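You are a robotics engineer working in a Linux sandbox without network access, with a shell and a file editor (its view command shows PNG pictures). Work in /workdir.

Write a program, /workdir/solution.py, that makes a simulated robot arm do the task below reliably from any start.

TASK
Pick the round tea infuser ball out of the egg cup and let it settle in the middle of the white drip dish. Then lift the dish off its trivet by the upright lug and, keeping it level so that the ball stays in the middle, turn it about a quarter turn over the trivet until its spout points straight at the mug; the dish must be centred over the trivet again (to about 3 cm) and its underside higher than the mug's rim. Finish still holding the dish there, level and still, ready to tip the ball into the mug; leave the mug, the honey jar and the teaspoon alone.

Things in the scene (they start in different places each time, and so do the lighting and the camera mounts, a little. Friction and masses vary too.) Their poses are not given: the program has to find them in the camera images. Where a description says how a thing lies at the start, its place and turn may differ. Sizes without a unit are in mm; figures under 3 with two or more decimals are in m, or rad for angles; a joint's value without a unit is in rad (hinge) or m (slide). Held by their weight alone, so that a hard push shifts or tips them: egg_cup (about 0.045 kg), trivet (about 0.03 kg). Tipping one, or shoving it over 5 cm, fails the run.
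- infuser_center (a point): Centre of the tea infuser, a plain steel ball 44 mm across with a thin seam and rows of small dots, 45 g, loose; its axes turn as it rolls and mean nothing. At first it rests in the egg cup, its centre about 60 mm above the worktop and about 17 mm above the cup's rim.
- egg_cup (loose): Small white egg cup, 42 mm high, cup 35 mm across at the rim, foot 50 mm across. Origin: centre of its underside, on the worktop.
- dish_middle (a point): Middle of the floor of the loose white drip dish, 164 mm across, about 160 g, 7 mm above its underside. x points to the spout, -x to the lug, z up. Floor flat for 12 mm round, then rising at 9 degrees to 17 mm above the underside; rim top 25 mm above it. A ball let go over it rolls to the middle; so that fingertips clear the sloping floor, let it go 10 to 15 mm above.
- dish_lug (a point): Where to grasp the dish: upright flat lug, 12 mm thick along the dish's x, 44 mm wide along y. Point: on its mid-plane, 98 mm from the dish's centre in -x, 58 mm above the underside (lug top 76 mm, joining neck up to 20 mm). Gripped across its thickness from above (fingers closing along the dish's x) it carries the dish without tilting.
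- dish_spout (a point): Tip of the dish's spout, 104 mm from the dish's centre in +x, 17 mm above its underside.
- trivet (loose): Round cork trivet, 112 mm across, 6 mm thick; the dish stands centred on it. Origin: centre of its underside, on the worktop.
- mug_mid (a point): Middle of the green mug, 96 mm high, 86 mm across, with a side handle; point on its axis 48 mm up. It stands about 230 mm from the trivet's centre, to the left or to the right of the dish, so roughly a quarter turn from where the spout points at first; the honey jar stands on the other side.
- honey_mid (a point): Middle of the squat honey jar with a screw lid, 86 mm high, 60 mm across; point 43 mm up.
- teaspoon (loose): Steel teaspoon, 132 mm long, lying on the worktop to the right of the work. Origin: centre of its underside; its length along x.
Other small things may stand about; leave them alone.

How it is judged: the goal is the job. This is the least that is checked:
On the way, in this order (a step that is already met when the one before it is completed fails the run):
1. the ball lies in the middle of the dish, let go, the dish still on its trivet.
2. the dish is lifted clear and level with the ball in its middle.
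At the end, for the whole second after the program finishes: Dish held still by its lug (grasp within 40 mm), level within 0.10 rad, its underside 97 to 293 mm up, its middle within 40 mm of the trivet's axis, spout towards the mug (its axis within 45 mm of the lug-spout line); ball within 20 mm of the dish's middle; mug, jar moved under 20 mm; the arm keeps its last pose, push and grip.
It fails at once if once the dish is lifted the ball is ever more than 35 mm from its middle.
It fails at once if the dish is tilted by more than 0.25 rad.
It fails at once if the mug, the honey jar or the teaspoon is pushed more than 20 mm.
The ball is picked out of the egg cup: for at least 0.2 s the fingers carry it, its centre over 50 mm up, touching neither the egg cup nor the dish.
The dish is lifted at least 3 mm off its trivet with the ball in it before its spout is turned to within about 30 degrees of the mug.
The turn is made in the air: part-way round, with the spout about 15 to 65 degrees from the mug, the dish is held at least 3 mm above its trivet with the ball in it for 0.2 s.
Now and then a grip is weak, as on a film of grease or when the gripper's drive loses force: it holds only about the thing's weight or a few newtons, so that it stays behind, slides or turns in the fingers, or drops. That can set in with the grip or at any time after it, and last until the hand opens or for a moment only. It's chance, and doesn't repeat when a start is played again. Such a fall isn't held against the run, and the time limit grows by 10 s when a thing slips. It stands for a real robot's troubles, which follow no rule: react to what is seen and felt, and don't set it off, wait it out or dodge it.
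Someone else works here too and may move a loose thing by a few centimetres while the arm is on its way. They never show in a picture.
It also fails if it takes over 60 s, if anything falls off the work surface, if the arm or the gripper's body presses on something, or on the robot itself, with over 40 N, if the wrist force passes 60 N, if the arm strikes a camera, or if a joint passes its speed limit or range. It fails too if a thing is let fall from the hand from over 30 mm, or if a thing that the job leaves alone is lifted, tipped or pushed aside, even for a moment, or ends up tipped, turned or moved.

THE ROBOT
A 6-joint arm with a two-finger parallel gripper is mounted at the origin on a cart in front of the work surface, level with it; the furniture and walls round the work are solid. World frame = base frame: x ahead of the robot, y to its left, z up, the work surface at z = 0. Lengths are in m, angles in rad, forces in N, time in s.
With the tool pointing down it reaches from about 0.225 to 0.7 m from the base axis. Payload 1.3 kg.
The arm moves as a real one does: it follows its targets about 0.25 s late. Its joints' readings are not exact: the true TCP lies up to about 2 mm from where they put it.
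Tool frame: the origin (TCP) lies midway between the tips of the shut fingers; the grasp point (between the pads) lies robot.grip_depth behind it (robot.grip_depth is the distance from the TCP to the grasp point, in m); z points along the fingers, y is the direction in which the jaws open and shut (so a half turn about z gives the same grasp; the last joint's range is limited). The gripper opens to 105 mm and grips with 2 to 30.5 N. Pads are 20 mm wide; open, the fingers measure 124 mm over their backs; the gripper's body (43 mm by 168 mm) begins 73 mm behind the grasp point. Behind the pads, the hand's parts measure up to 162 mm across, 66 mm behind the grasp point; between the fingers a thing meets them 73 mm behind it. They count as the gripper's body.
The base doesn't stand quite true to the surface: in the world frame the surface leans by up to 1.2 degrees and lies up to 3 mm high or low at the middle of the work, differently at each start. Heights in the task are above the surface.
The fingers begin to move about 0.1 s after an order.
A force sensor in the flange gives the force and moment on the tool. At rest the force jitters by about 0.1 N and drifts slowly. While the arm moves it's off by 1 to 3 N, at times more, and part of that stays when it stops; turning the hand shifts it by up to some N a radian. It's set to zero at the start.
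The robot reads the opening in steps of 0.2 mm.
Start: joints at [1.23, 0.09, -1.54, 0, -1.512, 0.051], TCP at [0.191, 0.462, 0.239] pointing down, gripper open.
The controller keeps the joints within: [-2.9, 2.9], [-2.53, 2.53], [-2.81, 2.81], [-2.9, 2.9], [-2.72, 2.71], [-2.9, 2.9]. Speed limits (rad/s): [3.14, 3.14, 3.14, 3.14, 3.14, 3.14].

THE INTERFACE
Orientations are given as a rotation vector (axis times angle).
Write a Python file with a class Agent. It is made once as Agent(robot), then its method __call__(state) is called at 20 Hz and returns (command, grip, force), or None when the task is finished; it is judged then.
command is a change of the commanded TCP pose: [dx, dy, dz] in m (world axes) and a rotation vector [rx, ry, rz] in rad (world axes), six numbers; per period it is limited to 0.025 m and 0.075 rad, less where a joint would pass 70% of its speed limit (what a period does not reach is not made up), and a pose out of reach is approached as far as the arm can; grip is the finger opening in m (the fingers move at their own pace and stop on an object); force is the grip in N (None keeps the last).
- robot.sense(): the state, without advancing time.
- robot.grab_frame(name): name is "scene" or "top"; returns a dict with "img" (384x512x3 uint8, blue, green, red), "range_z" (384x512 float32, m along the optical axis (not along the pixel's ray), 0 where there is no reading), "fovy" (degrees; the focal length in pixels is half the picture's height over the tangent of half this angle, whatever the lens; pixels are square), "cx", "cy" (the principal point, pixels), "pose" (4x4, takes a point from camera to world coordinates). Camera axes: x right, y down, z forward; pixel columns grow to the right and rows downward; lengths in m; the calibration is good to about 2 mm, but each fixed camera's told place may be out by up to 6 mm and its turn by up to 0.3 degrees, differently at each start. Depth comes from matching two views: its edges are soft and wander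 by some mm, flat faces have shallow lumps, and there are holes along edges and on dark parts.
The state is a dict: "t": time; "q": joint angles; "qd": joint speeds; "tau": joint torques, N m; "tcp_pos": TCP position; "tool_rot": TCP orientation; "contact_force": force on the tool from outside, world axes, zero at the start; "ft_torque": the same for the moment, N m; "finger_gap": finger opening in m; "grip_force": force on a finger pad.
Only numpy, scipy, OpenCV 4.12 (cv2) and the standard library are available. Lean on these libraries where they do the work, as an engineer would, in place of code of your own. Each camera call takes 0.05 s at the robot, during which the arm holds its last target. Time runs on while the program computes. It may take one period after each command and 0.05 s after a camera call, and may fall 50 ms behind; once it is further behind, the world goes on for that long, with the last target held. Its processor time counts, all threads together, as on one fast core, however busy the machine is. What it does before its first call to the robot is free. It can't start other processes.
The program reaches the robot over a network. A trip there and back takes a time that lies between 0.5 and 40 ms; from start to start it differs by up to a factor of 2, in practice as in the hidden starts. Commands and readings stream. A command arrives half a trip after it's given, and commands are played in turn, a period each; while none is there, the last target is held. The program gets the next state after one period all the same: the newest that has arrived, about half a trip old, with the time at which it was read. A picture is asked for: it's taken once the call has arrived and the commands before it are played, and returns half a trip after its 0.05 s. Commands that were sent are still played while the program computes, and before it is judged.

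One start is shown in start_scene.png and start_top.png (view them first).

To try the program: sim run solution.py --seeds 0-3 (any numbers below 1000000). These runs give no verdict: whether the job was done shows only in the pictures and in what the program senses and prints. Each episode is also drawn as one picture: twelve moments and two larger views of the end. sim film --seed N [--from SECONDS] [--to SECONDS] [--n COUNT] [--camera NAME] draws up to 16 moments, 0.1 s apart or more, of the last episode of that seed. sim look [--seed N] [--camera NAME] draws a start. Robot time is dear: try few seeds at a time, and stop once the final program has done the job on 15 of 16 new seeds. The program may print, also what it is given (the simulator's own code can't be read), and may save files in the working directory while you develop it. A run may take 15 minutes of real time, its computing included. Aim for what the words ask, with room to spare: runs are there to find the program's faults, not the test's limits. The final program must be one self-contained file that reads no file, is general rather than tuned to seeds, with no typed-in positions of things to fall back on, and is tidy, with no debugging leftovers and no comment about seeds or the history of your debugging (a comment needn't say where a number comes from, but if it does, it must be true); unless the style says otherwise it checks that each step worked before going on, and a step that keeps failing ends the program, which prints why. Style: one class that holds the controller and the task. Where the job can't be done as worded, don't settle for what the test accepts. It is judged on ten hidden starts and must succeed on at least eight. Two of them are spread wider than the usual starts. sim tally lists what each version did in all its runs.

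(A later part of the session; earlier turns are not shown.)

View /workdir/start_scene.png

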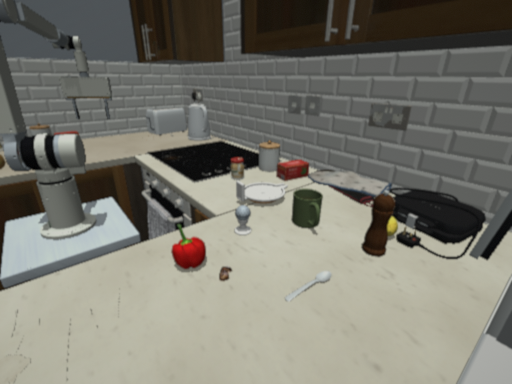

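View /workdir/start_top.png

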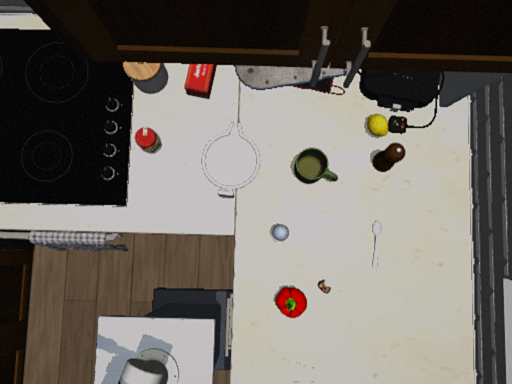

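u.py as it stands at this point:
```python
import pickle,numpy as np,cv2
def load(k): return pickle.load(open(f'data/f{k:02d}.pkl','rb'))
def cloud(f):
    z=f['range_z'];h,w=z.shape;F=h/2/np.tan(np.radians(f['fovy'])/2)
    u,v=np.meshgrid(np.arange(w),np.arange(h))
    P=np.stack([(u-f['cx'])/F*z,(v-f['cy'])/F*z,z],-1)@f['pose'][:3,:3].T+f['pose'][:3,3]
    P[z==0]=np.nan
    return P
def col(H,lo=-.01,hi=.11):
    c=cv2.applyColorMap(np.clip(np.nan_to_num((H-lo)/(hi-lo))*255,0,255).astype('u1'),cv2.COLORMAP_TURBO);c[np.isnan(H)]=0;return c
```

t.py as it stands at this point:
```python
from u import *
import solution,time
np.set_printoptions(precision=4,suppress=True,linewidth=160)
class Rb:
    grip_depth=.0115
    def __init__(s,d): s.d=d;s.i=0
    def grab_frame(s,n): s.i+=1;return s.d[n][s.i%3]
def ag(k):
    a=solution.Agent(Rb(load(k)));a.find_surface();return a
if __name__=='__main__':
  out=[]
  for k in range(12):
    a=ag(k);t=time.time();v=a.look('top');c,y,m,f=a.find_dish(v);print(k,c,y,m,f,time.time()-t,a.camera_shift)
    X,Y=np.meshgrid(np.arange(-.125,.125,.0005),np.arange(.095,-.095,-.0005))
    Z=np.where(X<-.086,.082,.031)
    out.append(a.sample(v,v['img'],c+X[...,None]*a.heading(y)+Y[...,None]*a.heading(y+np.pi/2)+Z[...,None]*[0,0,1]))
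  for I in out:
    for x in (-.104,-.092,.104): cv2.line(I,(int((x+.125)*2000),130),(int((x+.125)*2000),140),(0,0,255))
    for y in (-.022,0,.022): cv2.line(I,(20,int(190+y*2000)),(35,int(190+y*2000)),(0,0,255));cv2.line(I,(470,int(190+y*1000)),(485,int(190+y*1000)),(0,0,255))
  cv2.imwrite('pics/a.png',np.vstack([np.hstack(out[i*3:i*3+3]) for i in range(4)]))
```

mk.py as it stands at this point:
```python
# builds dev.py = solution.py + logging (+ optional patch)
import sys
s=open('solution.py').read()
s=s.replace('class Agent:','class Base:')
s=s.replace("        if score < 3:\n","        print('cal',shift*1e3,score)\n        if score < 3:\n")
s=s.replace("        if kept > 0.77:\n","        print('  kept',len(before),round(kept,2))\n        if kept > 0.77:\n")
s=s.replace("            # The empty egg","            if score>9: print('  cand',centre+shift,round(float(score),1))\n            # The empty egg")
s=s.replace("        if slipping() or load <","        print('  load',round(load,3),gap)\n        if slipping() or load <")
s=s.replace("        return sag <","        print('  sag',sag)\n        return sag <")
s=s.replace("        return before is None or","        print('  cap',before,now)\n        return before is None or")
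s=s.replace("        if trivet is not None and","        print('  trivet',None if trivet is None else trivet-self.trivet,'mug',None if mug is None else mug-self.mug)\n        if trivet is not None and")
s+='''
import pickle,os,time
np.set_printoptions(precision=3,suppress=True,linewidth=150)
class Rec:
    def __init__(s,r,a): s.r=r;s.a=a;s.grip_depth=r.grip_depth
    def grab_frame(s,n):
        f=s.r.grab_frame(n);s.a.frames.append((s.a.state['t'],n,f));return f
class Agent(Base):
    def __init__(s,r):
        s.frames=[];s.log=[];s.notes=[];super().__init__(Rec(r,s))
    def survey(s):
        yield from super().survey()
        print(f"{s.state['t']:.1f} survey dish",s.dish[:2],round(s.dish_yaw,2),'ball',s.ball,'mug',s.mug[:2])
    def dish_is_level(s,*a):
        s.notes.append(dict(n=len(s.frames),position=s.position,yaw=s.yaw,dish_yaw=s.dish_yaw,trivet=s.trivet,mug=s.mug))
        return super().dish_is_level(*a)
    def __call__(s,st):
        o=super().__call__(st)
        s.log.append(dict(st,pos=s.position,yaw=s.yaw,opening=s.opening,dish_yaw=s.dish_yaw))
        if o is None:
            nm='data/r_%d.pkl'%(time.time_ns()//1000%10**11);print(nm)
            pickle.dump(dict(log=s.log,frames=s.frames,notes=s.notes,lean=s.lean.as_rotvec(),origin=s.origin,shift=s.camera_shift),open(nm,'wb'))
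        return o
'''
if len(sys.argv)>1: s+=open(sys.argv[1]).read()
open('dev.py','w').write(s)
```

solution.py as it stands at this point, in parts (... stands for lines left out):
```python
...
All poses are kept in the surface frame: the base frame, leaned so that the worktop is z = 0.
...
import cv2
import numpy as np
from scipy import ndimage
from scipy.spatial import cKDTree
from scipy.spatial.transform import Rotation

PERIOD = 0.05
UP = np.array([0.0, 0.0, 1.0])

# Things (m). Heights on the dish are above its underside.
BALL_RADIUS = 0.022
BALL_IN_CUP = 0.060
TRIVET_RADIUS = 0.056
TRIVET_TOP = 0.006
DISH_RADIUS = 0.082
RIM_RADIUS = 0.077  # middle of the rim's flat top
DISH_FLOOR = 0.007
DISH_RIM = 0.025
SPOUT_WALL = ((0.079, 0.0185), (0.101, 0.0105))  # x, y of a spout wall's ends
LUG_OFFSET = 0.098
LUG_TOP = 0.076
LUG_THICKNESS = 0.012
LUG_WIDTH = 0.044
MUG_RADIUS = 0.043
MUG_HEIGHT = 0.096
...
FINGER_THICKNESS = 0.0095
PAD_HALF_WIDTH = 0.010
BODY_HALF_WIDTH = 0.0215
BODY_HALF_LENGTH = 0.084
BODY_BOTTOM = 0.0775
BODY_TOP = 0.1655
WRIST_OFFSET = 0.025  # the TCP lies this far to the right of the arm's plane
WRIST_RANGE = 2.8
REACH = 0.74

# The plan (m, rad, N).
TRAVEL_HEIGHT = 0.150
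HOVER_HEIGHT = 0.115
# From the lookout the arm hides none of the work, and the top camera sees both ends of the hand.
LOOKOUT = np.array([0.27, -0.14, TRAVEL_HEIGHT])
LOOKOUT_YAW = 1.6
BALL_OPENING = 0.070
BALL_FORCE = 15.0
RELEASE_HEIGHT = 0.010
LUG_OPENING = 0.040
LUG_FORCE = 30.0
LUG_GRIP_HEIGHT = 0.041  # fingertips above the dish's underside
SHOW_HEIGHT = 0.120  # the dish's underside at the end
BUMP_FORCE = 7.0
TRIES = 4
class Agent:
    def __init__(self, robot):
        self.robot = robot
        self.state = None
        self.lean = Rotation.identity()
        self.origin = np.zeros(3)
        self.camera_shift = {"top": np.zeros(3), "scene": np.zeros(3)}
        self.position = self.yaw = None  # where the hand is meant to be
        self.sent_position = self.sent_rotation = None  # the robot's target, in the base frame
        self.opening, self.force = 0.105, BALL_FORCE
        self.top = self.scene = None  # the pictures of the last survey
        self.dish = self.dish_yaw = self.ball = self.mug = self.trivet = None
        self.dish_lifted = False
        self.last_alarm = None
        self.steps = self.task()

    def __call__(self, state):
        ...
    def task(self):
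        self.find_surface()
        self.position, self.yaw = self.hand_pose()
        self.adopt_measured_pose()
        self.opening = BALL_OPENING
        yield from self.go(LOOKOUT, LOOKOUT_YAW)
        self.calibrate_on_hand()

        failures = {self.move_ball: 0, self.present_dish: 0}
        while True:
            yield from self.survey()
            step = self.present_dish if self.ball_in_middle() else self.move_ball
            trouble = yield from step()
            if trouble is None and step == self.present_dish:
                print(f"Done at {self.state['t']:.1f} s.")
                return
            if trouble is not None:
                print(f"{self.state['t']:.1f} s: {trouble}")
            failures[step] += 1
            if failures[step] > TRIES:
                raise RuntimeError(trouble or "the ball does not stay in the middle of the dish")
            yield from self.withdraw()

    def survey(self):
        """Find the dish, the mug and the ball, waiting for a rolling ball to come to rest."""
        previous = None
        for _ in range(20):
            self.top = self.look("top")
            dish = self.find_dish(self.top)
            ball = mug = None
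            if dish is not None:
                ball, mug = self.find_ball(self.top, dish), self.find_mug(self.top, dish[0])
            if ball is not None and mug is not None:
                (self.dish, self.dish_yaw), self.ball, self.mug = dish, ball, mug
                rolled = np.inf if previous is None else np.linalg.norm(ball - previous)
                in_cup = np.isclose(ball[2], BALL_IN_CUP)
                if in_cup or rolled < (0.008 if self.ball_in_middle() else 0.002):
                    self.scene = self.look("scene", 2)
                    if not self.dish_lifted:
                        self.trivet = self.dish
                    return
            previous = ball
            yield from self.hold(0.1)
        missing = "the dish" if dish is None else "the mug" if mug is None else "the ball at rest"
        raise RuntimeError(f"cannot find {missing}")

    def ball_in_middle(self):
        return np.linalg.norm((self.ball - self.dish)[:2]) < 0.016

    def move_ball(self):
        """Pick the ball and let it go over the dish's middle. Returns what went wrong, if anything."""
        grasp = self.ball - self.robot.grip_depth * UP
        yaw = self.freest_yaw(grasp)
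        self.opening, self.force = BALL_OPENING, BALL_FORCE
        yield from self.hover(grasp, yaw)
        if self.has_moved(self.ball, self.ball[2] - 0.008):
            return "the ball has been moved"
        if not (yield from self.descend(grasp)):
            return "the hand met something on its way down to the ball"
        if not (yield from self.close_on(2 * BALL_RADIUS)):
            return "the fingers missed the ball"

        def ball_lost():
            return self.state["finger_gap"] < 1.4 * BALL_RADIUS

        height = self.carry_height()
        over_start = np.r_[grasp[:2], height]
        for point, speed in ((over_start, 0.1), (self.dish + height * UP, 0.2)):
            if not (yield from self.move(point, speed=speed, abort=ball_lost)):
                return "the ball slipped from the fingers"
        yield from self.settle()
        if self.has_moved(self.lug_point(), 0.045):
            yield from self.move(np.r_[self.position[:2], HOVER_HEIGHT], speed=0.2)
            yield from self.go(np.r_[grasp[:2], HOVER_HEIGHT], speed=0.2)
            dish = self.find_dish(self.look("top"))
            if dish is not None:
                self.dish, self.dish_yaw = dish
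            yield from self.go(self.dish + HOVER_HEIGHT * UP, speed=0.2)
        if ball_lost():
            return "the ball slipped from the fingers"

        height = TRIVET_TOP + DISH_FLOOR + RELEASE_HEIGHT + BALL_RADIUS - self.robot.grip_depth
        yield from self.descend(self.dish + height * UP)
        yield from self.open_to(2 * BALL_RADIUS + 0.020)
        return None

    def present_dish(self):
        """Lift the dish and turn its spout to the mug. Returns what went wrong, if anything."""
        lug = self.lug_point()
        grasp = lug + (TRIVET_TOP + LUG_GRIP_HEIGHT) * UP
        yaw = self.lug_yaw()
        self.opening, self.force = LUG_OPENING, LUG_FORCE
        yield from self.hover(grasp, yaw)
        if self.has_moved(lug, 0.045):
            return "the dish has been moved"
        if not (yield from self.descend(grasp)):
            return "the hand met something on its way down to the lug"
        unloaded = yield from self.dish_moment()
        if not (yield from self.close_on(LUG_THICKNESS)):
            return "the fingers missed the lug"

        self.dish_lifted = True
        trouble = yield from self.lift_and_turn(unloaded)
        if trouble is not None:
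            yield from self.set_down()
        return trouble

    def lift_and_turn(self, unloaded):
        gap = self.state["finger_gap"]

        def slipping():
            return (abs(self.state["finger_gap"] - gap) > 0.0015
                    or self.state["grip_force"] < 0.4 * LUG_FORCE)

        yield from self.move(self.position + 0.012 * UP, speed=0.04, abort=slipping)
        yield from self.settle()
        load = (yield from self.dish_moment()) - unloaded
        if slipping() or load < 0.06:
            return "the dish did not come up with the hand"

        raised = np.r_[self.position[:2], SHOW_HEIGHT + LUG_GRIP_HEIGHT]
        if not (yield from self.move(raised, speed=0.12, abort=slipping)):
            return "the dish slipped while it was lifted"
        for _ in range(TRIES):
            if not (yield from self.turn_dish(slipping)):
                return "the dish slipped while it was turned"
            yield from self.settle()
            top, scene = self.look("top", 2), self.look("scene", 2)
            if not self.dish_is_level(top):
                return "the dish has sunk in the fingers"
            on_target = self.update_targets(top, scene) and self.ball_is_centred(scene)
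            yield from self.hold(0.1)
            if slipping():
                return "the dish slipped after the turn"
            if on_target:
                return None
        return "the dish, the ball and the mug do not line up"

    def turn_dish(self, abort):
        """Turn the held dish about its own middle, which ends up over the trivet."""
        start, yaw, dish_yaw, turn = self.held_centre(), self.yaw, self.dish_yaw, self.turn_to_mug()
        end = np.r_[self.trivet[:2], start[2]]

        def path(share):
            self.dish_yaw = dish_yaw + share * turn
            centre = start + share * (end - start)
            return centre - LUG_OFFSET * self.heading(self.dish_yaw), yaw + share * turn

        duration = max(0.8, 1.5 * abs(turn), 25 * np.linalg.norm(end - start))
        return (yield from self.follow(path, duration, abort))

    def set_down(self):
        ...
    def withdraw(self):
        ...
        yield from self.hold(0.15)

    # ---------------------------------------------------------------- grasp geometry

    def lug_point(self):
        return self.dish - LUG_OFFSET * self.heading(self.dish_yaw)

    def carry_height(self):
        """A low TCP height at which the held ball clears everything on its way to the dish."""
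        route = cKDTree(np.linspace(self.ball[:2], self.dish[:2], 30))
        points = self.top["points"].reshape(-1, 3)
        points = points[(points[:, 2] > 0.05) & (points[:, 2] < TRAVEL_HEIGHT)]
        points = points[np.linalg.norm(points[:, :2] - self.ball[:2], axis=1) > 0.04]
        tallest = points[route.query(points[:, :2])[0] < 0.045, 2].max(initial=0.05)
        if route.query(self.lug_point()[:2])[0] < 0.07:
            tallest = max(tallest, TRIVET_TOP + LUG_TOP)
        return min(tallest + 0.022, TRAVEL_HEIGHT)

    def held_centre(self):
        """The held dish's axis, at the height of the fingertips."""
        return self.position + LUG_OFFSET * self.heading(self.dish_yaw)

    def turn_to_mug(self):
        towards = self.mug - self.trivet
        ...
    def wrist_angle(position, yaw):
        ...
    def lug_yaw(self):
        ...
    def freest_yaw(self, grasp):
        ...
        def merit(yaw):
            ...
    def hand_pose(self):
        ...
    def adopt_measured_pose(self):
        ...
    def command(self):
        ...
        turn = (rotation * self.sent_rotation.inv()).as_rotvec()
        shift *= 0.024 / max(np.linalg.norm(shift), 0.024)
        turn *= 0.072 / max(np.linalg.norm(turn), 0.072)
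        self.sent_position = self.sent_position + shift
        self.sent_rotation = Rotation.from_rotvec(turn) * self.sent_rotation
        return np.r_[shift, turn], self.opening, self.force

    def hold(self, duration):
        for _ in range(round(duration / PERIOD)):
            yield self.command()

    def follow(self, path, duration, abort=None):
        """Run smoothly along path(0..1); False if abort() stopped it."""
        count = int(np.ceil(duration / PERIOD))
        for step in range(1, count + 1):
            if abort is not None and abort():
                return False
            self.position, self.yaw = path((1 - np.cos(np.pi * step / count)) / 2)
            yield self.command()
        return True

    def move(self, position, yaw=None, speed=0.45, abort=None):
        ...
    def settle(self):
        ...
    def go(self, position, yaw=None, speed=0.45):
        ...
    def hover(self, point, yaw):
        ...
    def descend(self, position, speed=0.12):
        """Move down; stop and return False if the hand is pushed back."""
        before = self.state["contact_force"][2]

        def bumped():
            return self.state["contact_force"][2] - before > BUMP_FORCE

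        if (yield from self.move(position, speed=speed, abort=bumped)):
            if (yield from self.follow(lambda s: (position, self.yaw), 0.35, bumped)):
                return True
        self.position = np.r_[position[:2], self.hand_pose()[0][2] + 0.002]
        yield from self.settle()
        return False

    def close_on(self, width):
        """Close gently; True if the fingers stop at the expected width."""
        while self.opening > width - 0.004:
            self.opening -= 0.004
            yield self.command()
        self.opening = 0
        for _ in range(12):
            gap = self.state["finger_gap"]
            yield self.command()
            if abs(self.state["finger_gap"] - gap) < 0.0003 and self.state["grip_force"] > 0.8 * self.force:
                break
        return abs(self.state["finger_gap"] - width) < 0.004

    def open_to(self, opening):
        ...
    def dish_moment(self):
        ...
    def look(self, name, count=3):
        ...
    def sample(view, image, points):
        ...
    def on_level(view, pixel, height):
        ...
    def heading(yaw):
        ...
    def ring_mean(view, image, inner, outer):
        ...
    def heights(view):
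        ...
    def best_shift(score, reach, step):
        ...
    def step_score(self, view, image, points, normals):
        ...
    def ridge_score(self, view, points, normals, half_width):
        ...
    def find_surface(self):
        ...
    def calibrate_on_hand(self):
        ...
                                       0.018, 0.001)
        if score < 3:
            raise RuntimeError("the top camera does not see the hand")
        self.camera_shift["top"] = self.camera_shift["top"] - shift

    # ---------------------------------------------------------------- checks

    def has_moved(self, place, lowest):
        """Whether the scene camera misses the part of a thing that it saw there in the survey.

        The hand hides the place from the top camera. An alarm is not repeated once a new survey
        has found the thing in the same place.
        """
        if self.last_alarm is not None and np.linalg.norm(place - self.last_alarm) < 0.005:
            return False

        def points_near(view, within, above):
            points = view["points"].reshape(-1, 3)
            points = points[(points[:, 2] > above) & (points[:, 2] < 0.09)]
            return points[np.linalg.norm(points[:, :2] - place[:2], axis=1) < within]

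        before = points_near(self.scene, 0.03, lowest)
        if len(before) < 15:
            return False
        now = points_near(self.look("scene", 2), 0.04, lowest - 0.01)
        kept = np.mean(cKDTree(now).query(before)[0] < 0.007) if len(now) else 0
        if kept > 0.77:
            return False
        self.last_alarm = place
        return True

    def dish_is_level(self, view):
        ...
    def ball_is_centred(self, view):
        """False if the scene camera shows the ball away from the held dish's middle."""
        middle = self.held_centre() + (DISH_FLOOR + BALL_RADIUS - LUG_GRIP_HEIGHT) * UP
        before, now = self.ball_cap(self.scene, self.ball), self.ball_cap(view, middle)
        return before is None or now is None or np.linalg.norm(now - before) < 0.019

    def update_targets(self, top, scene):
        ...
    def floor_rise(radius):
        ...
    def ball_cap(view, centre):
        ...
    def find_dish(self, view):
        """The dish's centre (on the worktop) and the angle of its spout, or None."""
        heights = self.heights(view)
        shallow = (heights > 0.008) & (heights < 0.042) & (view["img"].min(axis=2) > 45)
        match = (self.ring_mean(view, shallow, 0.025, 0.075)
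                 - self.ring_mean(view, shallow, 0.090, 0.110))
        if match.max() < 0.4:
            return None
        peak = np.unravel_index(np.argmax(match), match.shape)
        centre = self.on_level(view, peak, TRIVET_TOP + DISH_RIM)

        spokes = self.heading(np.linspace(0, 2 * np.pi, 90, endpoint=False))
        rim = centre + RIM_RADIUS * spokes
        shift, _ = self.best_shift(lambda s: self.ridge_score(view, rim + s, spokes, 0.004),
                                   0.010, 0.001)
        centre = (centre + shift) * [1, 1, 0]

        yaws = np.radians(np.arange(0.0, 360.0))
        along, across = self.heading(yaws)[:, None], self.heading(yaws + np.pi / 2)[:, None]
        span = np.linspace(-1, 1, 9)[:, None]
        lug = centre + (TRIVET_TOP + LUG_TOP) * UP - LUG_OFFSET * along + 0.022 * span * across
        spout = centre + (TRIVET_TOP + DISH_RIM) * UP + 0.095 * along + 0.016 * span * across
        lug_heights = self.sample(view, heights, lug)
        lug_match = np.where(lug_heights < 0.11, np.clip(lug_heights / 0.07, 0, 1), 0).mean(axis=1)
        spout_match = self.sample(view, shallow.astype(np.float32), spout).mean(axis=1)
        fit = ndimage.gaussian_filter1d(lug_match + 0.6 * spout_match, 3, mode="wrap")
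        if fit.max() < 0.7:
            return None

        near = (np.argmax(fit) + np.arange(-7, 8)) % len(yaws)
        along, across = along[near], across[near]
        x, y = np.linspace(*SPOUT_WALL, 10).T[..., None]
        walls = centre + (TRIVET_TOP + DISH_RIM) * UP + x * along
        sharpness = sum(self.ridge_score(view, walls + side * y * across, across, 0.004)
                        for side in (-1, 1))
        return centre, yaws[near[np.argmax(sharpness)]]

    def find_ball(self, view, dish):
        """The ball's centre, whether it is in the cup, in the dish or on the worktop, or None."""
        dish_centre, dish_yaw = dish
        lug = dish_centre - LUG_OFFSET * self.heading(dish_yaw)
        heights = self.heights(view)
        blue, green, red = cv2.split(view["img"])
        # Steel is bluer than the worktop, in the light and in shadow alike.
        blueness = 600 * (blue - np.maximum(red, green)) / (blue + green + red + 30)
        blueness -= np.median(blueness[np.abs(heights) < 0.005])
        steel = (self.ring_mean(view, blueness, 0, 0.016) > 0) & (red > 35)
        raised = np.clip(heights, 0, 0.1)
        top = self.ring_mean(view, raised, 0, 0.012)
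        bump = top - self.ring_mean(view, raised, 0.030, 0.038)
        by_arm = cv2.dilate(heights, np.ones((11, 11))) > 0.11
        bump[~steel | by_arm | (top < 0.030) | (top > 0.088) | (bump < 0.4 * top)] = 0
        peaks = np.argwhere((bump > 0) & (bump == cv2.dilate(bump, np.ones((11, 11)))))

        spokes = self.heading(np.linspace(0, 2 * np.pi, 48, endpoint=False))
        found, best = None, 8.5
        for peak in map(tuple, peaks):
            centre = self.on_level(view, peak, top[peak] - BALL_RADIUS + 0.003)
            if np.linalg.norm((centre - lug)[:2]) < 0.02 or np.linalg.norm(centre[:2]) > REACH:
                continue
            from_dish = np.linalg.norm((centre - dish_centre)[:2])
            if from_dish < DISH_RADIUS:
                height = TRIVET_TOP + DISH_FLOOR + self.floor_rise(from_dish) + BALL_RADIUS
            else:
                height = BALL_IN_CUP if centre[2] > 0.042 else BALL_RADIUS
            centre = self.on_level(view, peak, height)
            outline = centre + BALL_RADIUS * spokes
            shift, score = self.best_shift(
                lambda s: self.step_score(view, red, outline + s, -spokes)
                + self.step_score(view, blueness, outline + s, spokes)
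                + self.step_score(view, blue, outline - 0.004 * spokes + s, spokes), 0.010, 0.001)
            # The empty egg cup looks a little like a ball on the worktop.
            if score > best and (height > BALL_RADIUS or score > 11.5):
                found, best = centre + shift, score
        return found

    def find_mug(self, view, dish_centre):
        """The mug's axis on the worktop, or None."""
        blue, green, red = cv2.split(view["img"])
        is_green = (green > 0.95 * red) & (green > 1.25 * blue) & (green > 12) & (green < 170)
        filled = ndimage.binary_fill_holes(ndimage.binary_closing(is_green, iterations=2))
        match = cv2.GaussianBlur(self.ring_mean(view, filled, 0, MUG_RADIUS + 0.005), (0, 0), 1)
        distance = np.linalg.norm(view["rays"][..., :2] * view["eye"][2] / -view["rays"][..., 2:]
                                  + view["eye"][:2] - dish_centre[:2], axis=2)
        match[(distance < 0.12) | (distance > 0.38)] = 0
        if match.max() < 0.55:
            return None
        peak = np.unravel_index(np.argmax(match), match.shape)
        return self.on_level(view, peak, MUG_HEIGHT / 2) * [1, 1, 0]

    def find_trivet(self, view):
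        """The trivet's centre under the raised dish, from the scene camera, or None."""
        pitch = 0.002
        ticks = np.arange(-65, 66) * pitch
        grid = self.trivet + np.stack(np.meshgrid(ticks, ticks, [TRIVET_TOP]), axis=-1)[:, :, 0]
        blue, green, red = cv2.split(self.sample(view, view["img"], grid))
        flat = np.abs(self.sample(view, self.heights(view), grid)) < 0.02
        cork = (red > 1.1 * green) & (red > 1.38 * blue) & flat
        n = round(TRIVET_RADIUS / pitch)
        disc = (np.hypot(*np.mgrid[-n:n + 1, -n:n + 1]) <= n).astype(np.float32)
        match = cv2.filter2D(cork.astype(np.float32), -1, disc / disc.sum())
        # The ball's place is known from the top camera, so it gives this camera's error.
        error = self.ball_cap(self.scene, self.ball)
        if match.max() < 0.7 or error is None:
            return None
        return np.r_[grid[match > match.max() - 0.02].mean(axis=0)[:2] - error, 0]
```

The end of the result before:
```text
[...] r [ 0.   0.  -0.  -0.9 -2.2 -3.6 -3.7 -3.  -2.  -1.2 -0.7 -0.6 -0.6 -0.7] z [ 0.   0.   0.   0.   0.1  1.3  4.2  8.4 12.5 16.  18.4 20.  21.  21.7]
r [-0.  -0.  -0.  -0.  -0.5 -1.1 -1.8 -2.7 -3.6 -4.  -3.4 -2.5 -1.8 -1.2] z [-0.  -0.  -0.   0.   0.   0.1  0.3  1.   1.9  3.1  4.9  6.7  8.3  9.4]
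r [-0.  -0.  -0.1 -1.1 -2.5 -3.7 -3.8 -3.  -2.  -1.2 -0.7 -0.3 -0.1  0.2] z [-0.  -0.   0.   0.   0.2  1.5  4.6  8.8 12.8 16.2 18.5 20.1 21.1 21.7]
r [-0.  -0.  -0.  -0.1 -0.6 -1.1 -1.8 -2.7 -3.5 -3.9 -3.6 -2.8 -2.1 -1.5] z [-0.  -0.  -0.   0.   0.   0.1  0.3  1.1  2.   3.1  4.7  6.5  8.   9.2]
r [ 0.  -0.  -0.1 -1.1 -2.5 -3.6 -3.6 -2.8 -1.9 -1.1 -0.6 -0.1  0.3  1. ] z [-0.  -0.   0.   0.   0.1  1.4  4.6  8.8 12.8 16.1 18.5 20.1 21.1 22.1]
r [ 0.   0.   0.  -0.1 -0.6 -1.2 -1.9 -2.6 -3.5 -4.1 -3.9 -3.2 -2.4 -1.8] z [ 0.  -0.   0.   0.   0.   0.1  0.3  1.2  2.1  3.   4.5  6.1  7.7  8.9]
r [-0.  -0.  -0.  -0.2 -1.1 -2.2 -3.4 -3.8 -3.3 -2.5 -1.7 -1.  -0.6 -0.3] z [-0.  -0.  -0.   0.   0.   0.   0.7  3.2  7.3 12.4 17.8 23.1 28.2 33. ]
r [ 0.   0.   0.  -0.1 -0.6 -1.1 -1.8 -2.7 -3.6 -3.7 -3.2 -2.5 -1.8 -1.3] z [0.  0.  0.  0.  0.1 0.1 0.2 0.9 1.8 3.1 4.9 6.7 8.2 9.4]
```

```bash
cd /workdir; python3 - <<'E'
s=open('solution.py').read()
def rep(a,b):
    global s
    assert s.count(a)==1,a
    s=s.replace(a,b)
a=s.index('    def survey(self)');b=s.index('    def present_dish')
s=s[:a]+'''    def survey(self):
        """Find the dish, the mug and the ball, waiting for a rolling ball to come to rest."""
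        previous, calm_looks_needed = None, 1
        for _ in range(30):
            self.top = self.look("top")
            dish = self.find_dish(self.top)
            ball = mug = None
            if dish is not None:
                ball, mug = self.find_ball(self.top, dish), self.find_mug(self.top, dish[0])
            if ball is not None and mug is not None:
                (self.dish, self.dish_yaw), self.ball, self.mug = dish, ball, mug
                if previous is not None:
                    calm = np.linalg.norm(ball - previous) < (0.008 if self.ball_in_middle() else 0.002)
                    calm_looks_needed = calm_looks_needed - 1 if calm else 3
                if calm_looks_needed == 0 or np.isclose(ball[2], BALL_IN_CUP):
                    break
            previous = ball
            yield from self.hold(0.1)
        else:
            missing = "the dish" if dish is None else "the mug" if mug is None else "the ball at rest"
            raise RuntimeError(f"cannot find {missing}")

        self.scene = self.look("scene", 2)
        if self.scene_error is None:
            self.scene_error = self.ball_cap(self.scene, self.ball)
        if not self.dish_lifted:
            self.trivet = self.dish

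    def ball_in_middle(self):
        return np.linalg.norm((self.ball - self.dish)[:2]) < 0.016

    def move_ball(self):
        """Pick the ball and let it go over the dish's middle. Returns what went wrong, if anything."""
        return (yield from self.pick_ball()) or (yield from self.place_ball())

    def pick_ball(self):
        grasp = self.ball - self.robot.grip_depth * UP
        yaw, height = self.freest_yaw(grasp), self.carry_height()
        self.opening, self.force = BALL_OPENING, BALL_FORCE
        yield from self.hover(grasp, yaw)
        if self.has_moved(self.ball, self.ball[2] - 0.008):
            return "the ball has been moved"
        if not (yield from self.descend(grasp)):
            return "the hand met something on its way down to the ball"
        if not (yield from self.close_on(2 * BALL_RADIUS)):
            return "the fingers missed the ball"

        # A ball that has slid may still sit in the cup, so the hand only goes sideways with a firm grip.
        if (yield from self.move(np.r_[grasp[:2], height], speed=0.1, abort=self.slipping)):
            if (yield from self.hold(0.25, self.slipping)):
                return None
        self.position = np.r_[grasp[:2], self.hand_pose()[0][2]]
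        yield from self.hold(0.3)
        rest = self.ball[2] + max(self.ball_hang(), 0)
        if not self.ball_lost() and rest < self.position[2]:
            yield from self.descend(np.r_[grasp[:2], rest], speed=0.06)
        return "the grip on the ball gave way"

    def place_ball(self):
        start = self.position
        if not (yield from self.move(self.dish + start[2] * UP, speed=0.2, abort=self.ball_lost)):
            return "the ball dropped on its way"
        yield from self.settle()
        if self.has_moved(self.lug_point(), 0.045):
            yield from self.move(np.r_[self.position[:2], TRAVEL_HEIGHT], speed=0.2)
            yield from self.go(np.r_[start[:2], TRAVEL_HEIGHT], speed=0.2)
            self.dish, self.dish_yaw = self.find_dish(self.look("top")) or (self.dish, self.dish_yaw)
            yield from self.go(self.dish + TRAVEL_HEIGHT * UP, speed=0.2)
        if self.ball_lost():
            return "the ball dropped on its way"

        centre = TRIVET_TOP + DISH_FLOOR + RELEASE_HEIGHT + BALL_RADIUS
        yield from self.descend(self.dish + (centre + self.ball_hang()) * UP)
        yield from self.open_to(2 * BALL_RADIUS + 0.020)
        return None

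'''+s[b:]
rep('''        gap = self.state["finger_gap"]

        def slipping():
            return (abs(self.state["finger_gap"] - gap) > 0.0015
                    or self.state["grip_force"] < 0.4 * LUG_FORCE)

''','')
s=s.replace("abort=slipping","abort=self.slipping").replace("if slipping()","if self.slipping()")
rep("self.turn_dish(slipping)","self.turn_dish()")
rep("def turn_dish(self, abort)","def turn_dish(self)")
rep("return (yield from self.follow(path, duration, abort))","return (yield from self.follow(path, duration, self.slipping))")
rep('''    def hold(self, duration):
        for _ in range(round(duration / PERIOD)):
            yield self.command()
''','''    def hold(self, duration, abort=None):
        """Keep the target; False if abort() cut that short."""
        return (yield from self.follow(lambda _: (self.position, self.yaw), duration, abort))
''')
rep("count = int(np.ceil(duration / PERIOD))","count = int(np.ceil(duration / PERIOD - 1e-6))")
rep("self.follow(lambda s: (position, self.yaw), 0.35, bumped)","self.hold(0.35, bumped)")
rep('''            if abs(self.state["finger_gap"] - gap) < 0.0003 and self.state["grip_force"] > 0.8 * self.force:
                break
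        return abs(self.state["finger_gap"] - width) < 0.004
''','''            self.gripped_gap = self.state["finger_gap"]
            if abs(self.gripped_gap - gap) < 0.0003 and self.state["grip_force"] > 0.8 * self.force:
                break
        return abs(self.gripped_gap - width) < 0.003
''')
rep('''    def has_moved(self''','''    def slipping(self):
        """Whether the grip has lost force or the thing has shifted between the fingers."""
        return (abs(self.state["finger_gap"] - self.gripped_gap) > 0.0015
                or self.state["grip_force"] < 0.4 * self.force)

    def ball_lost(self):
        return self.state["finger_gap"] < BALL_RADIUS

    def ball_hang(self):
        """How far the held ball's centre is below the fingertips; a narrower gap means it has slid."""
        gap = self.state["finger_gap"]
        if gap > self.gripped_gap - 0.0005:
            return -self.robot.grip_depth
        return np.sqrt(self.gripped_gap ** 2 - gap ** 2) / 2

    def has_moved(self''')
rep('''        self.top = self.scene = None  # the pictures of the last survey
''','''        self.gripped_gap = None
        self.top = self.scene = None  # the pictures of the last survey
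        self.scene_error = None  # how the scene camera misplaces the ball
''')
rep('''        before, now = self.ball_cap(self.scene, self.ball), self.ball_cap(view, middle)
        return before is None or now is None or np.linalg.norm(now - before) < 0.019
''','''        offset = self.ball_cap(view, middle)
        if offset is None or self.scene_error is None:
            return True
        return np.linalg.norm(offset - self.scene_error) < 0.020
''')
rep('''        # The ball's place is known from the top camera, so it gives this camera's error.
        error = self.ball_cap(self.scene, self.ball)
        if match.max() < 0.7 or error is None:
            return None
        return np.r_[grid[match > match.max() - 0.02].mean(axis=0)[:2] - error, 0]
''','''        if match.max() < 0.7 or self.scene_error is None:
            return None
        return np.r_[grid[match > match.max() - 0.02].mean(axis=0)[:2] - self.scene_error, 0]
''')
a=s.index('    def carry_height');b=s.index('    def held_centre')
s=s[:a]+'''    def carry_height(self):
        """A low TCP height at which the ball clears its way even if it slides to the fingertips."""
        route = cKDTree(np.linspace(self.ball[:2], self.dish[:2], 30))
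        points = self.top["points"].reshape(-1, 3)
        points = points[(points[:, 2] > EGG_CUP_HEIGHT) & (points[:, 2] < TRAVEL_HEIGHT)]
        points = points[np.linalg.norm(points[:, :2] - self.ball[:2], axis=1) > 0.04]
        tallest = points[route.query(points[:, :2])[0] < 0.04, 2].max(initial=EGG_CUP_HEIGHT)
        if route.query(self.lug_point()[:2])[0] < 0.04 + LUG_WIDTH / 2:
            tallest = max(tallest, TRIVET_TOP + LUG_TOP)
        return min(tallest + 2 * BALL_RADIUS, TRAVEL_HEIGHT)

'''+s[b:]
rep("BALL_IN_CUP = 0.060\n","BALL_IN_CUP = 0.060\nEGG_CUP_HEIGHT = 0.042\n")
rep("RELEASE_HEIGHT = 0.010","RELEASE_HEIGHT = 0.012")
rep("REACH = 0.74","REACH = 0.75")
rep("+ 0.022 * span * across","+ LUG_WIDTH / 2 * span * across")
open('solution.py','w').write(s)
m=open('mk.py').read()
m=m.replace("        if slipping() or load","        if self.slipping() or load").replace("round(load,3),gap","round(load,3)")
m=m.replace("'        return before is None or'","x").replace('        return before is None or','        if offset is None or').replace("'  cap',before,now","'  cap',self.scene_error,offset")
m=m.replace("frames=s.frames,","frames=s.frames[:40],")
m=m.replace("score>9","False")
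m=m.replace("            nm='data","            g=[(round(l['t'],2),round(l['grip_force'],1)) for a,l in zip(s.log,s.log[1:]) if l['opening']==0 and a['grip_force']>10>l['grip_force']];print('force drops',g)\n            nm='data")
open('mk.py','w').write(m)
E
cat > t5.py <<'E'
from u import *
import glob
from solution import *
np.set_printoptions(precision=1,suppress=True,linewidth=160)
class Rb:
    grip_depth=.0115
    def grab_frame(s,n): return s.q.pop(0)
def view(a,fr,n):
    a.robot.q=[f[2] for f in fr];return a.look(n,len(fr))
for nm in sorted(glob.glob('data/r_*'))[3:14]:
    d=pickle.load(open(nm,'rb'));a=Agent(Rb());a.lean=Rotation.from_rotvec(d['lean']);a.origin=d['origin'];a.camera_shift=d['shift']
    N=d['notes'][0];F=d['frames'];a.trivet=N['trivet']
    i=[k for k,f in enumerate(F) if f[1]=='scene'][1]
    a.top=t0=view(a,F[i-3:i],'top');dish=a.find_dish(t0);b=a.find_ball(t0,dish);a.scene_error=a.ball_cap(view(a,F[i:i+2],'scene'),b)
    s1=view(a,F[-2:],'scene');c=N['position']+LUG_OFFSET*a.heading(N['dish_yaw']);c[2]=.15
    a.ball=b;a.dish,a.dish_yaw=dish
    print(a.scene_error*1e3,(a.find_trivet(s1)-a.trivet)*1e3,(a.ball_cap(s1,c)-a.scene_error)*1e3,round(a.carry_height(),3))
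E
python3 t5.py
```

```text
[-6.1 -6.6] [3.4 2.4 0. ] [-11.   -4.9] 0.126
[ -1.5 -10.1] [-2.5  4.1  0. ] [-12.7  -2.3] 0.086
[-9.  -6.5] [-3.  -0.5  0. ] [-9.  -5.9] 0.086
[-3.5 -6.3] [-6.8 -1.7  0. ] [-11.8  -3.7] 0.126
[-8.7 -7.4] [-6.1 -3.   0. ] [-8.4 -9.6] 0.086
[-0.8 -6.6] [ 0.9 -0.6  0. ] [-6.7 -7. ] 0.086
[-0.7 -6.8] [0.8 3.6 0. ] [-12.3  -4.8] 0.086
[-8.9 -8.4] [-1.7 -3.   0. ] [-9.3 -8.2] 0.086
[-10.7  -6.8] [ 1.1 -5.2  0. ] [-10.7  -0.2] 0.086
[ -1.9 -11.4] [0.1 1.1 0. ] [ -5.2 -14. ] 0.126
[-8.8 -7.6] [-1.2  0.2  0. ] [-7.2 -1.9] 0.126
```

```bash
cd /workdir; python3 - <<'E'
s=open('solution.py').read()
a='''        self.position = np.r_[grasp[:2], self.hand_pose()[0][2]]
        yield from self.hold(0.3)
'''
assert a in s
s=s.replace(a,'        yield from self.settle()\n')
open('solution.py','w').write(s)
E
cat > p.py <<'E'

_A=Agent
class Agent(_A):
    t0=None;n=0
    def fake(s,c,r,sh):
        P=s.scene['points'];m=np.linalg.norm(P[...,:2]-c[:2],axis=-1)<r;P[m]+=sh.astype('f4')
    def survey(s):
        yield from super().survey()
        s.n+=1
        sh=np.array([.015,-.02,0])
        if s.n==1: s.fake(s.ball,.035,sh);s.ball=s.ball+sh
        if s.n in(3,4): 
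            sh=sh*(1 if s.n==3 else -1);s.fake(s.lug_point(),.035,sh);s.dish=s.dish+sh
            if s.n==4: s.ball=s.ball+sh
    def __call__(s,st):
        o=super().__call__(st)
        if o is None: return o
        c,g,f=o;z=s.position[2];gap=st['finger_gap']
        if s.t0 is None and s.opening==0 and .04<gap<.046 and z>.06: s.t0=st['t'];print('INJECT',s.t0)
        if s.t0 and st['t']<s.t0+.6: f=2.0
        return c,g,f
E
python3 mk.py p.py; sim run dev.py --seeds 15; sim tally | tail -2
```

```text
seed 15: ran (44.04 s, 0.12 s of it while the program computed)
  peaks (forces smoothed over 0.04 s; joint_speed as a share of its limit): {'wrist_N': 2.7, 'joint_speed': 0.59}
  printed:
    cal [1.   2.25 0.  ] 8.561182
    2.9 survey dish [ 0.499 -0.271] 5.97 ball [ 0.396 -0.366  0.06 ] mug [ 0.58  -0.027]
      kept 133 0.17
    5.2 s: the ball has been moved
    8.1 survey dish [ 0.499 -0.271] 5.97 ball [ 0.396 -0.366  0.06 ] mug [ 0.58  -0.027]
      kept 146 1.0
    INJECT 12.2417
    13.5 s: the grip on the ball gave way
    15.7 survey dish [ 0.499 -0.271] 5.97 ball [ 0.396 -0.365  0.06 ] mug [ 0.58  -0.027]
      kept 137 0.99
      kept 56 0.02
    30.2 survey dish [ 0.499 -0.271] 5.97 ball [ 0.5   -0.271  0.035] mug [ 0.58  -0.027]
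      kept 58 0.0
    31.9 s: the dish has been moved
    33.4 survey dish [ 0.499 -0.271] 5.97 ball [ 0.5   -0.271  0.035] mug [ 0.58  -0.027]
      kept 64 0.95
      load 0.244
      sag 0.00021716182972213172
      trivet [0.006 0.005 0.   ] mug [0. 0. 0.]
      cap [-0.005 -0.012] [-0.008 -0.018]
    Done at 42.7 s.
    force drops [(12.29, 2.0)]
    data/r_16223727881.pkl
seed 15 drawn, picture: /workdir/pics/film_29_15.png
1 run
version 9, dev.py: 1 runs, on seeds 15; peak wrist force 3 N, highest fall 6 mm, largest shift of a thing to be left alone 4 mm
The program as it stands hasn't run.
```

```bash
cd /workdir; python3 - <<'E'
s=open('solution.py').read()
def rep(a,b):
    global s
    assert s.count(a)==1,a
    s=s.replace(a,b)
rep('''            self.top = self.look("top")
''','''            self.scene, self.top = self.look("scene", 2), self.look("top")
''')
rep('''        self.scene = self.look("scene", 2)
        if self.scene_error''','''        if self.scene_error''')
a=s.index('        failures = {');b=s.index('    def survey')
s=s[:a]+'''        tries = {self.move_ball: 0, self.present_dish: 0}
        trouble = None
        while True:
            yield from self.survey()
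            step = self.present_dish if self.ball_in_middle() else self.move_ball
            tries[step] += 1
            if tries[step] > TRIES:
                raise RuntimeError(trouble or "the ball does not stay in the middle of the dish")
            trouble = yield from step()
            if trouble is not None:
                print(f"{self.state['t']:.1f} s: {trouble}")
            elif step == self.present_dish:
                print(f"Done at {self.state['t']:.1f} s.")
                return
            yield from self.withdraw()

'''+s[b:]
rep("TRIES = 4","TRIES = 5")
rep('''        match[(distance < 0.12) | (distance > 0.38)] = 0
''','''        heights = self.heights(view)
        wall = self.ring_mean(view, (heights > 0.035) & (heights < MUG_HEIGHT + 0.02), 0.035, 0.050)
        match[(distance < 0.12) | (distance > 0.38) | (wall < 0.25)] = 0
''')
rep("DISH_RIM = 0.025\n","DISH_RIM = 0.025\n")
open('solution.py','w').write(s)
E
cat > t6.py <<'E'
from t import *
import glob
from scipy.spatial.transform import Rotation
src=open('solution.py').read().replace("        if match.max() < 0.55:\n","        pk=np.unravel_index(match.argmax(),match.shape);m2=match.copy();m2[max(pk[0]-30,0):pk[0]+30,max(pk[1]-30,0):pk[1]+30]=0;print('%.2f/%.2f/%.2f'%(match.max(),wall[pk],m2.max()),end='  ')\n        if match.max() < 0.55:\n");ns={};exec(src,ns)
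for k in range(12):
    a=ns['Agent'](Rb(load(k)));a.find_surface();v=a.look('top');a.find_mug(v,a.find_dish(v)[0])
print()
class Q:
    def grab_frame(s,n): return s.q.pop(0)
for nm in sorted(glob.glob('data/r_*'))[3:14]:
    d=pickle.load(open(nm,'rb'));a=ns['Agent'](Q());a.lean=Rotation.from_rotvec(d['lean']);a.origin=d['origin'];a.camera_shift=d['shift']
    a.robot.q=[f[2] for f in d['frames'][-4:-2]];a.find_mug(a.look('top',2),d['notes'][0]['trivet'])
E
python3 t6.py; echo; awk 'length>104{print FILENAME": "FNR}' solution.py; cat solution.py | head -330
```

```text
0.94/0.72/0.09  0.96/0.75/0.09  0.97/0.73/0.09  0.96/0.80/0.14  0.96/0.87/0.05  0.94/0.68/0.09  0.88/0.58/0.06  0.94/0.62/0.09  0.94/0.84/0.08  0.95/0.73/0.09  0.96/0.80/0.09  0.95/0.75/0.12  
0.94/0.69/0.08  0.94/0.61/0.09  0.96/0.83/0.05  0.69/0.60/0.06  0.95/0.70/0.09  0.95/0.80/0.15  0.94/0.82/0.08  0.95/0.74/0.09  0.95/0.80/0.09  0.95/0.73/0.10  0.95/0.86/0.12  
solution.py: 159
"""Put the infuser ball in the drip dish, lift the dish and point its spout at the mug.

All poses are kept in the surface frame: the base frame, leaned so that the worktop is z = 0.
The task is a generator that yields one command per control period.
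"""
import cv2
import numpy as np
from scipy import ndimage
from scipy.spatial import cKDTree
from scipy.spatial.transform import Rotation

PERIOD = 0.05
UP = np.array([0.0, 0.0, 1.0])

# Things (m). Heights on the dish are above its underside.
BALL_RADIUS = 0.022
BALL_IN_CUP = 0.060
EGG_CUP_HEIGHT = 0.042
TRIVET_RADIUS = 0.056
TRIVET_TOP = 0.006
DISH_RADIUS = 0.082
RIM_RADIUS = 0.077  # middle of the rim's flat top
DISH_FLOOR = 0.007
DISH_RIM = 0.025
SPOUT_WALL = ((0.079, 0.0185), (0.101, 0.0105))  # x, y of a spout wall's ends
LUG_OFFSET = 0.098
LUG_TOP = 0.076
LUG_THICKNESS = 0.012
LUG_WIDTH = 0.044
MUG_RADIUS = 0.043
MUG_HEIGHT = 0.096

# Hand and arm (m, rad). Heights are above the TCP with the tool pointing down.
FINGER_THICKNESS = 0.0095
PAD_HALF_WIDTH = 0.010
BODY_HALF_WIDTH = 0.0215
BODY_HALF_LENGTH = 0.084
BODY_BOTTOM = 0.0775
BODY_TOP = 0.1655
WRIST_OFFSET = 0.025  # the TCP lies this far to the right of the arm's plane
WRIST_RANGE = 2.8
REACH = 0.75

# The plan (m, rad, N).
TRAVEL_HEIGHT = 0.150
HOVER_HEIGHT = 0.115
# From the lookout the arm hides none of the work, and the top camera sees both ends of the hand.
LOOKOUT = np.array([0.27, -0.14, TRAVEL_HEIGHT])
LOOKOUT_YAW = 1.6
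BALL_OPENING = 0.070
BALL_FORCE = 15.0
RELEASE_HEIGHT = 0.012
LUG_OPENING = 0.040
LUG_FORCE = 30.0
LUG_GRIP_HEIGHT = 0.041  # fingertips above the dish's underside
SHOW_HEIGHT = 0.120  # the dish's underside at the end
BUMP_FORCE = 7.0
TRIES = 5


class Agent:
    def __init__(self, robot):
        self.robot = robot
        self.state = None
        self.lean = Rotation.identity()
        self.origin = np.zeros(3)
        self.camera_shift = {"top": np.zeros(3), "scene": np.zeros(3)}
        self.position = self.yaw = None  # where the hand is meant to be
        self.sent_position = self.sent_rotation = None  # the robot's target, in the base frame
        self.opening, self.force = 0.105, BALL_FORCE
        self.gripped_gap = None
        self.top = self.scene = None  # the pictures of the last survey
        self.scene_error = None  # how the scene camera misplaces the ball
        self.dish = self.dish_yaw = self.ball = self.mug = self.trivet = None
        self.dish_lifted = False
        self.last_alarm = None
        self.steps = self.task()

    def __call__(self, state):
        self.state = state
        try:
            return next(self.steps, None)
        except RuntimeError as error:
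            print(f"Giving up at {state['t']:.1f} s: {error}")
            return None

    # ---------------------------------------------------------------- the task

    def task(self):
        self.find_surface()
        self.position, self.yaw = self.hand_pose()
        self.adopt_measured_pose()
        self.opening = BALL_OPENING
        yield from self.go(LOOKOUT, LOOKOUT_YAW)
        self.calibrate_on_hand()

        tries = {self.move_ball: 0, self.present_dish: 0}
        trouble = None
        while True:
            yield from self.survey()
            step = self.present_dish if self.ball_in_middle() else self.move_ball
            tries[step] += 1
            if tries[step] > TRIES:
                raise RuntimeError(trouble or "the ball does not stay in the middle of the dish")
            trouble = yield from step()
            if trouble is not None:
                print(f"{self.state['t']:.1f} s: {trouble}")
            elif step == self.present_dish:
                print(f"Done at {self.state['t']:.1f} s.")
                return
            yield from self.withdraw()

    def survey(self):
        """Find the dish, the mug and the ball, waiting for a rolling ball to come to rest."""
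        previous, calm_looks_needed = None, 1
        for _ in range(30):
            self.scene, self.top = self.look("scene", 2), self.look("top")
            dish = self.find_dish(self.top)
            ball = mug = None
            if dish is not None:
                ball, mug = self.find_ball(self.top, dish), self.find_mug(self.top, dish[0])
            if ball is not None and mug is not None:
                (self.dish, self.dish_yaw), self.ball, self.mug = dish, ball, mug
                if previous is not None:
                    calm = np.linalg.norm(ball - previous) < (0.008 if self.ball_in_middle() else 0.002)
                    calm_looks_needed = calm_looks_needed - 1 if calm else 3
                if calm_looks_needed == 0 or np.isclose(ball[2], BALL_IN_CUP):
                    break
            previous = ball
            yield from self.hold(0.1)
        else:
            missing = "the dish" if dish is None else "the mug" if mug is None else "the ball at rest"
            raise RuntimeError(f"cannot find {missing}")

        if self.scene_error is None:
            self.scene_error = self.ball_cap(self.scene, self.ball)
        if not self.dish_lifted:
            self.trivet = self.dish

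    def ball_in_middle(self):
        return np.linalg.norm((self.ball - self.dish)[:2]) < 0.016

    def move_ball(self):
        """Pick the ball and let it go over the dish's middle. Returns what went wrong, if anything."""
        return (yield from self.pick_ball()) or (yield from self.place_ball())

    def pick_ball(self):
        grasp = self.ball - self.robot.grip_depth * UP
        yaw, height = self.freest_yaw(grasp), self.carry_height()
        self.opening, self.force = BALL_OPENING, BALL_FORCE
        yield from self.hover(grasp, yaw)
        if self.has_moved(self.ball, self.ball[2] - 0.008):
            return "the ball has been moved"
        if not (yield from self.descend(grasp)):
            return "the hand met something on its way down to the ball"
        if not (yield from self.close_on(2 * BALL_RADIUS)):
            return "the fingers missed the ball"

        # A ball that has slid may still sit in the cup, so the hand only goes sideways with a firm grip.
        if (yield from self.move(np.r_[grasp[:2], height], speed=0.1, abort=self.slipping)):
            if (yield from self.hold(0.25, self.slipping)):
                return None
        yield from self.settle()
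        rest = self.ball[2] + max(self.ball_hang(), 0)
        if not self.ball_lost() and rest < self.position[2]:
            yield from self.descend(np.r_[grasp[:2], rest], speed=0.06)
        return "the grip on the ball gave way"

    def place_ball(self):
        start = self.position
        if not (yield from self.move(self.dish + start[2] * UP, speed=0.2, abort=self.ball_lost)):
            return "the ball dropped on its way"
        yield from self.settle()
        if self.has_moved(self.lug_point(), 0.045):
            yield from self.move(np.r_[self.position[:2], TRAVEL_HEIGHT], speed=0.2)
            yield from self.go(np.r_[start[:2], TRAVEL_HEIGHT], speed=0.2)
            self.dish, self.dish_yaw = self.find_dish(self.look("top")) or (self.dish, self.dish_yaw)
            yield from self.go(self.dish + TRAVEL_HEIGHT * UP, speed=0.2)
        if self.ball_lost():
            return "the ball dropped on its way"

        centre = TRIVET_TOP + DISH_FLOOR + RELEASE_HEIGHT + BALL_RADIUS
        yield from self.descend(self.dish + (centre + self.ball_hang()) * UP)
        yield from self.open_to(2 * BALL_RADIUS + 0.020)
        return None

    def present_dish(self):
        """Lift the dish and turn its spout to the mug. Returns what went wrong, if anything."""
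        lug = self.lug_point()
        grasp = lug + (TRIVET_TOP + LUG_GRIP_HEIGHT) * UP
        yaw = self.lug_yaw()
        self.opening, self.force = LUG_OPENING, LUG_FORCE
        yield from self.hover(grasp, yaw)
        if self.has_moved(lug, 0.045):
            return "the dish has been moved"
        if not (yield from self.descend(grasp)):
            return "the hand met something on its way down to the lug"
        unloaded = yield from self.dish_moment()
        if not (yield from self.close_on(LUG_THICKNESS)):
            return "the fingers missed the lug"

        self.dish_lifted = True
        trouble = yield from self.lift_and_turn(unloaded)
        if trouble is not None:
            yield from self.set_down()
        return trouble

    def lift_and_turn(self, unloaded):
        yield from self.move(self.position + 0.012 * UP, speed=0.04, abort=self.slipping)
        yield from self.settle()
        load = (yield from self.dish_moment()) - unloaded
        if self.slipping() or load < 0.06:
            return "the dish did not come up with the hand"

        raised = np.r_[self.position[:2], SHOW_HEIGHT + LUG_GRIP_HEIGHT]
        if not (yield from self.move(raised, speed=0.12, abort=self.slipping)):
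            return "the dish slipped while it was lifted"
        for _ in range(TRIES):
            if not (yield from self.turn_dish()):
                return "the dish slipped while it was turned"
            yield from self.settle()
            top, scene = self.look("top", 2), self.look("scene", 2)
            if not self.dish_is_level(top):
                return "the dish has sunk in the fingers"
            on_target = self.update_targets(top, scene) and self.ball_is_centred(scene)
            yield from self.hold(0.1)
            if self.slipping():
                return "the dish slipped after the turn"
            if on_target:
                return None
        return "the dish, the ball and the mug do not line up"

    def turn_dish(self):
        """Turn the held dish about its own middle, which ends up over the trivet."""
        start, yaw, dish_yaw, turn = self.held_centre(), self.yaw, self.dish_yaw, self.turn_to_mug()
        end = np.r_[self.trivet[:2], start[2]]

        def path(share):
            self.dish_yaw = dish_yaw + share * turn
            centre = start + share * (end - start)
            return centre - LUG_OFFSET * self.heading(self.dish_yaw), yaw + share * turn

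        duration = max(0.8, 1.5 * abs(turn), 25 * np.linalg.norm(end - start))
        return (yield from self.follow(path, duration, self.slipping))

    def set_down(self):
        """Lower what is still in the fingers until it rests."""
        if self.state["finger_gap"] > LUG_THICKNESS / 2:
            rest = np.r_[self.position[:2], TRIVET_TOP + LUG_GRIP_HEIGHT]
            yield from self.descend(rest, speed=0.2)

    def withdraw(self):
        """Let go, rise and return to the lookout."""
        if self.opening == 0:
            yield from self.open_to(max(self.state["finger_gap"] + 0.020, LUG_OPENING))
        yield from self.move(np.r_[self.position[:2], TRAVEL_HEIGHT], speed=0.25)
        yaw = (self.yaw + self.lug_yaw()) / 2
        yield from self.move(LOOKOUT, yaw)
        yield from self.hold(0.15)

    # ---------------------------------------------------------------- grasp geometry

    def lug_point(self):
        return self.dish - LUG_OFFSET * self.heading(self.dish_yaw)

    def carry_height(self):
        """A low TCP height at which the ball clears its way even if it slides to the fingertips."""
        route = cKDTree(np.linspace(self.ball[:2], self.dish[:2], 30))
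        points = self.top["points"].reshape(-1, 3)
        points = points[(points[:, 2] > EGG_CUP_HEIGHT) & (points[:, 2] < TRAVEL_HEIGHT)]
        points = points[np.linalg.norm(points[:, :2] - self.ball[:2], axis=1) > 0.04]
        tallest = points[route.query(points[:, :2])[0] < 0.04, 2].max(initial=EGG_CUP_HEIGHT)
        if route.query(self.lug_point()[:2])[0] < 0.04 + LUG_WIDTH / 2:
            tallest = max(tallest, TRIVET_TOP + LUG_TOP)
        return min(tallest + 2 * BALL_RADIUS, TRAVEL_HEIGHT)

    def held_centre(self):
        """The held dish's axis, at the height of the fingertips."""
        return self.position + LUG_OFFSET * self.heading(self.dish_yaw)

    def turn_to_mug(self):
        towards = self.mug - self.trivet
        return (np.arctan2(towards[1], towards[0]) - self.dish_yaw + np.pi) % (2 * np.pi) - np.pi

    @staticmethod
    def wrist_angle(position, yaw):
        """The last joint's angle for a hand that points down."""
        radius = np.linalg.norm(position[:2])
        return np.arctan2(position[1], position[0]) + np.arcsin(WRIST_OFFSET / radius) - yaw

    def lug_yaw(self):
        """The hand's yaw on the lug that keeps the last joint farthest from its limits."""
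        turn = self.turn_to_mug()
        last = self.trivet - LUG_OFFSET * self.heading(self.dish_yaw + turn)
        yaws = self.dish_yaw + np.pi / 2 + np.pi * np.arange(-4, 3)
        worst = np.maximum(np.abs(self.wrist_angle(self.lug_point(), yaws)),
                           np.abs(self.wrist_angle(last, yaws + turn)))
        return yaws[np.argmin(worst)]

    def freest_yaw(self, grasp):
        """The yaw near the present one at which the open hand stays clear of the ball's neighbours."""
        points = self.top["points"].reshape(-1, 3) - grasp
        distance = np.hypot(points[:, 0], points[:, 1])
        near = (distance > BALL_RADIUS + 0.012) & (distance < 0.14) & (points[:, 2] < 0.2)
        points = points[near & (points[:, 2] > max(-0.008, 0.012 - grasp[2]))]
        tall = points[:, 2] > BODY_BOTTOM - 0.015
        half_width = np.where(tall, BODY_HALF_WIDTH, PAD_HALF_WIDTH)
        half_length = np.where(tall, BODY_HALF_LENGTH, BALL_OPENING / 2 + FINGER_THICKNESS)

        def merit(yaw):
            gaps = np.maximum(np.abs(points @ self.heading(yaw)) - half_width,
                              np.abs(points @ self.heading(yaw + np.pi / 2)) - half_length)
            return gaps.min(initial=0.025) - 0.004 * abs(yaw - self.yaw)

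        yaws = self.yaw + np.radians(np.arange(-180, 181, 10))
        return max(yaws[np.abs(self.wrist_angle(grasp, yaws)) < WRIST_RANGE - 0.2], key=merit)

    # ---------------------------------------------------------------- motion

    def hand_pose(self):
        """The measured TCP position and yaw."""
        x_axis = (self.lean.inv() * Rotation.from_rotvec(self.state["tool_rot"])).apply([1, 0, 0])
        position = self.lean.inv().apply(self.state["tcp_pos"] - self.origin)
        return position, np.arctan2(x_axis[1], x_axis[0])

    def adopt_measured_pose(self):
        """Count further commands from where the resting arm is, which takes out any offset."""
        self.sent_position = np.array(self.state["tcp_pos"])
        self.sent_rotation = Rotation.from_rotvec(self.state["tool_rot"])
```

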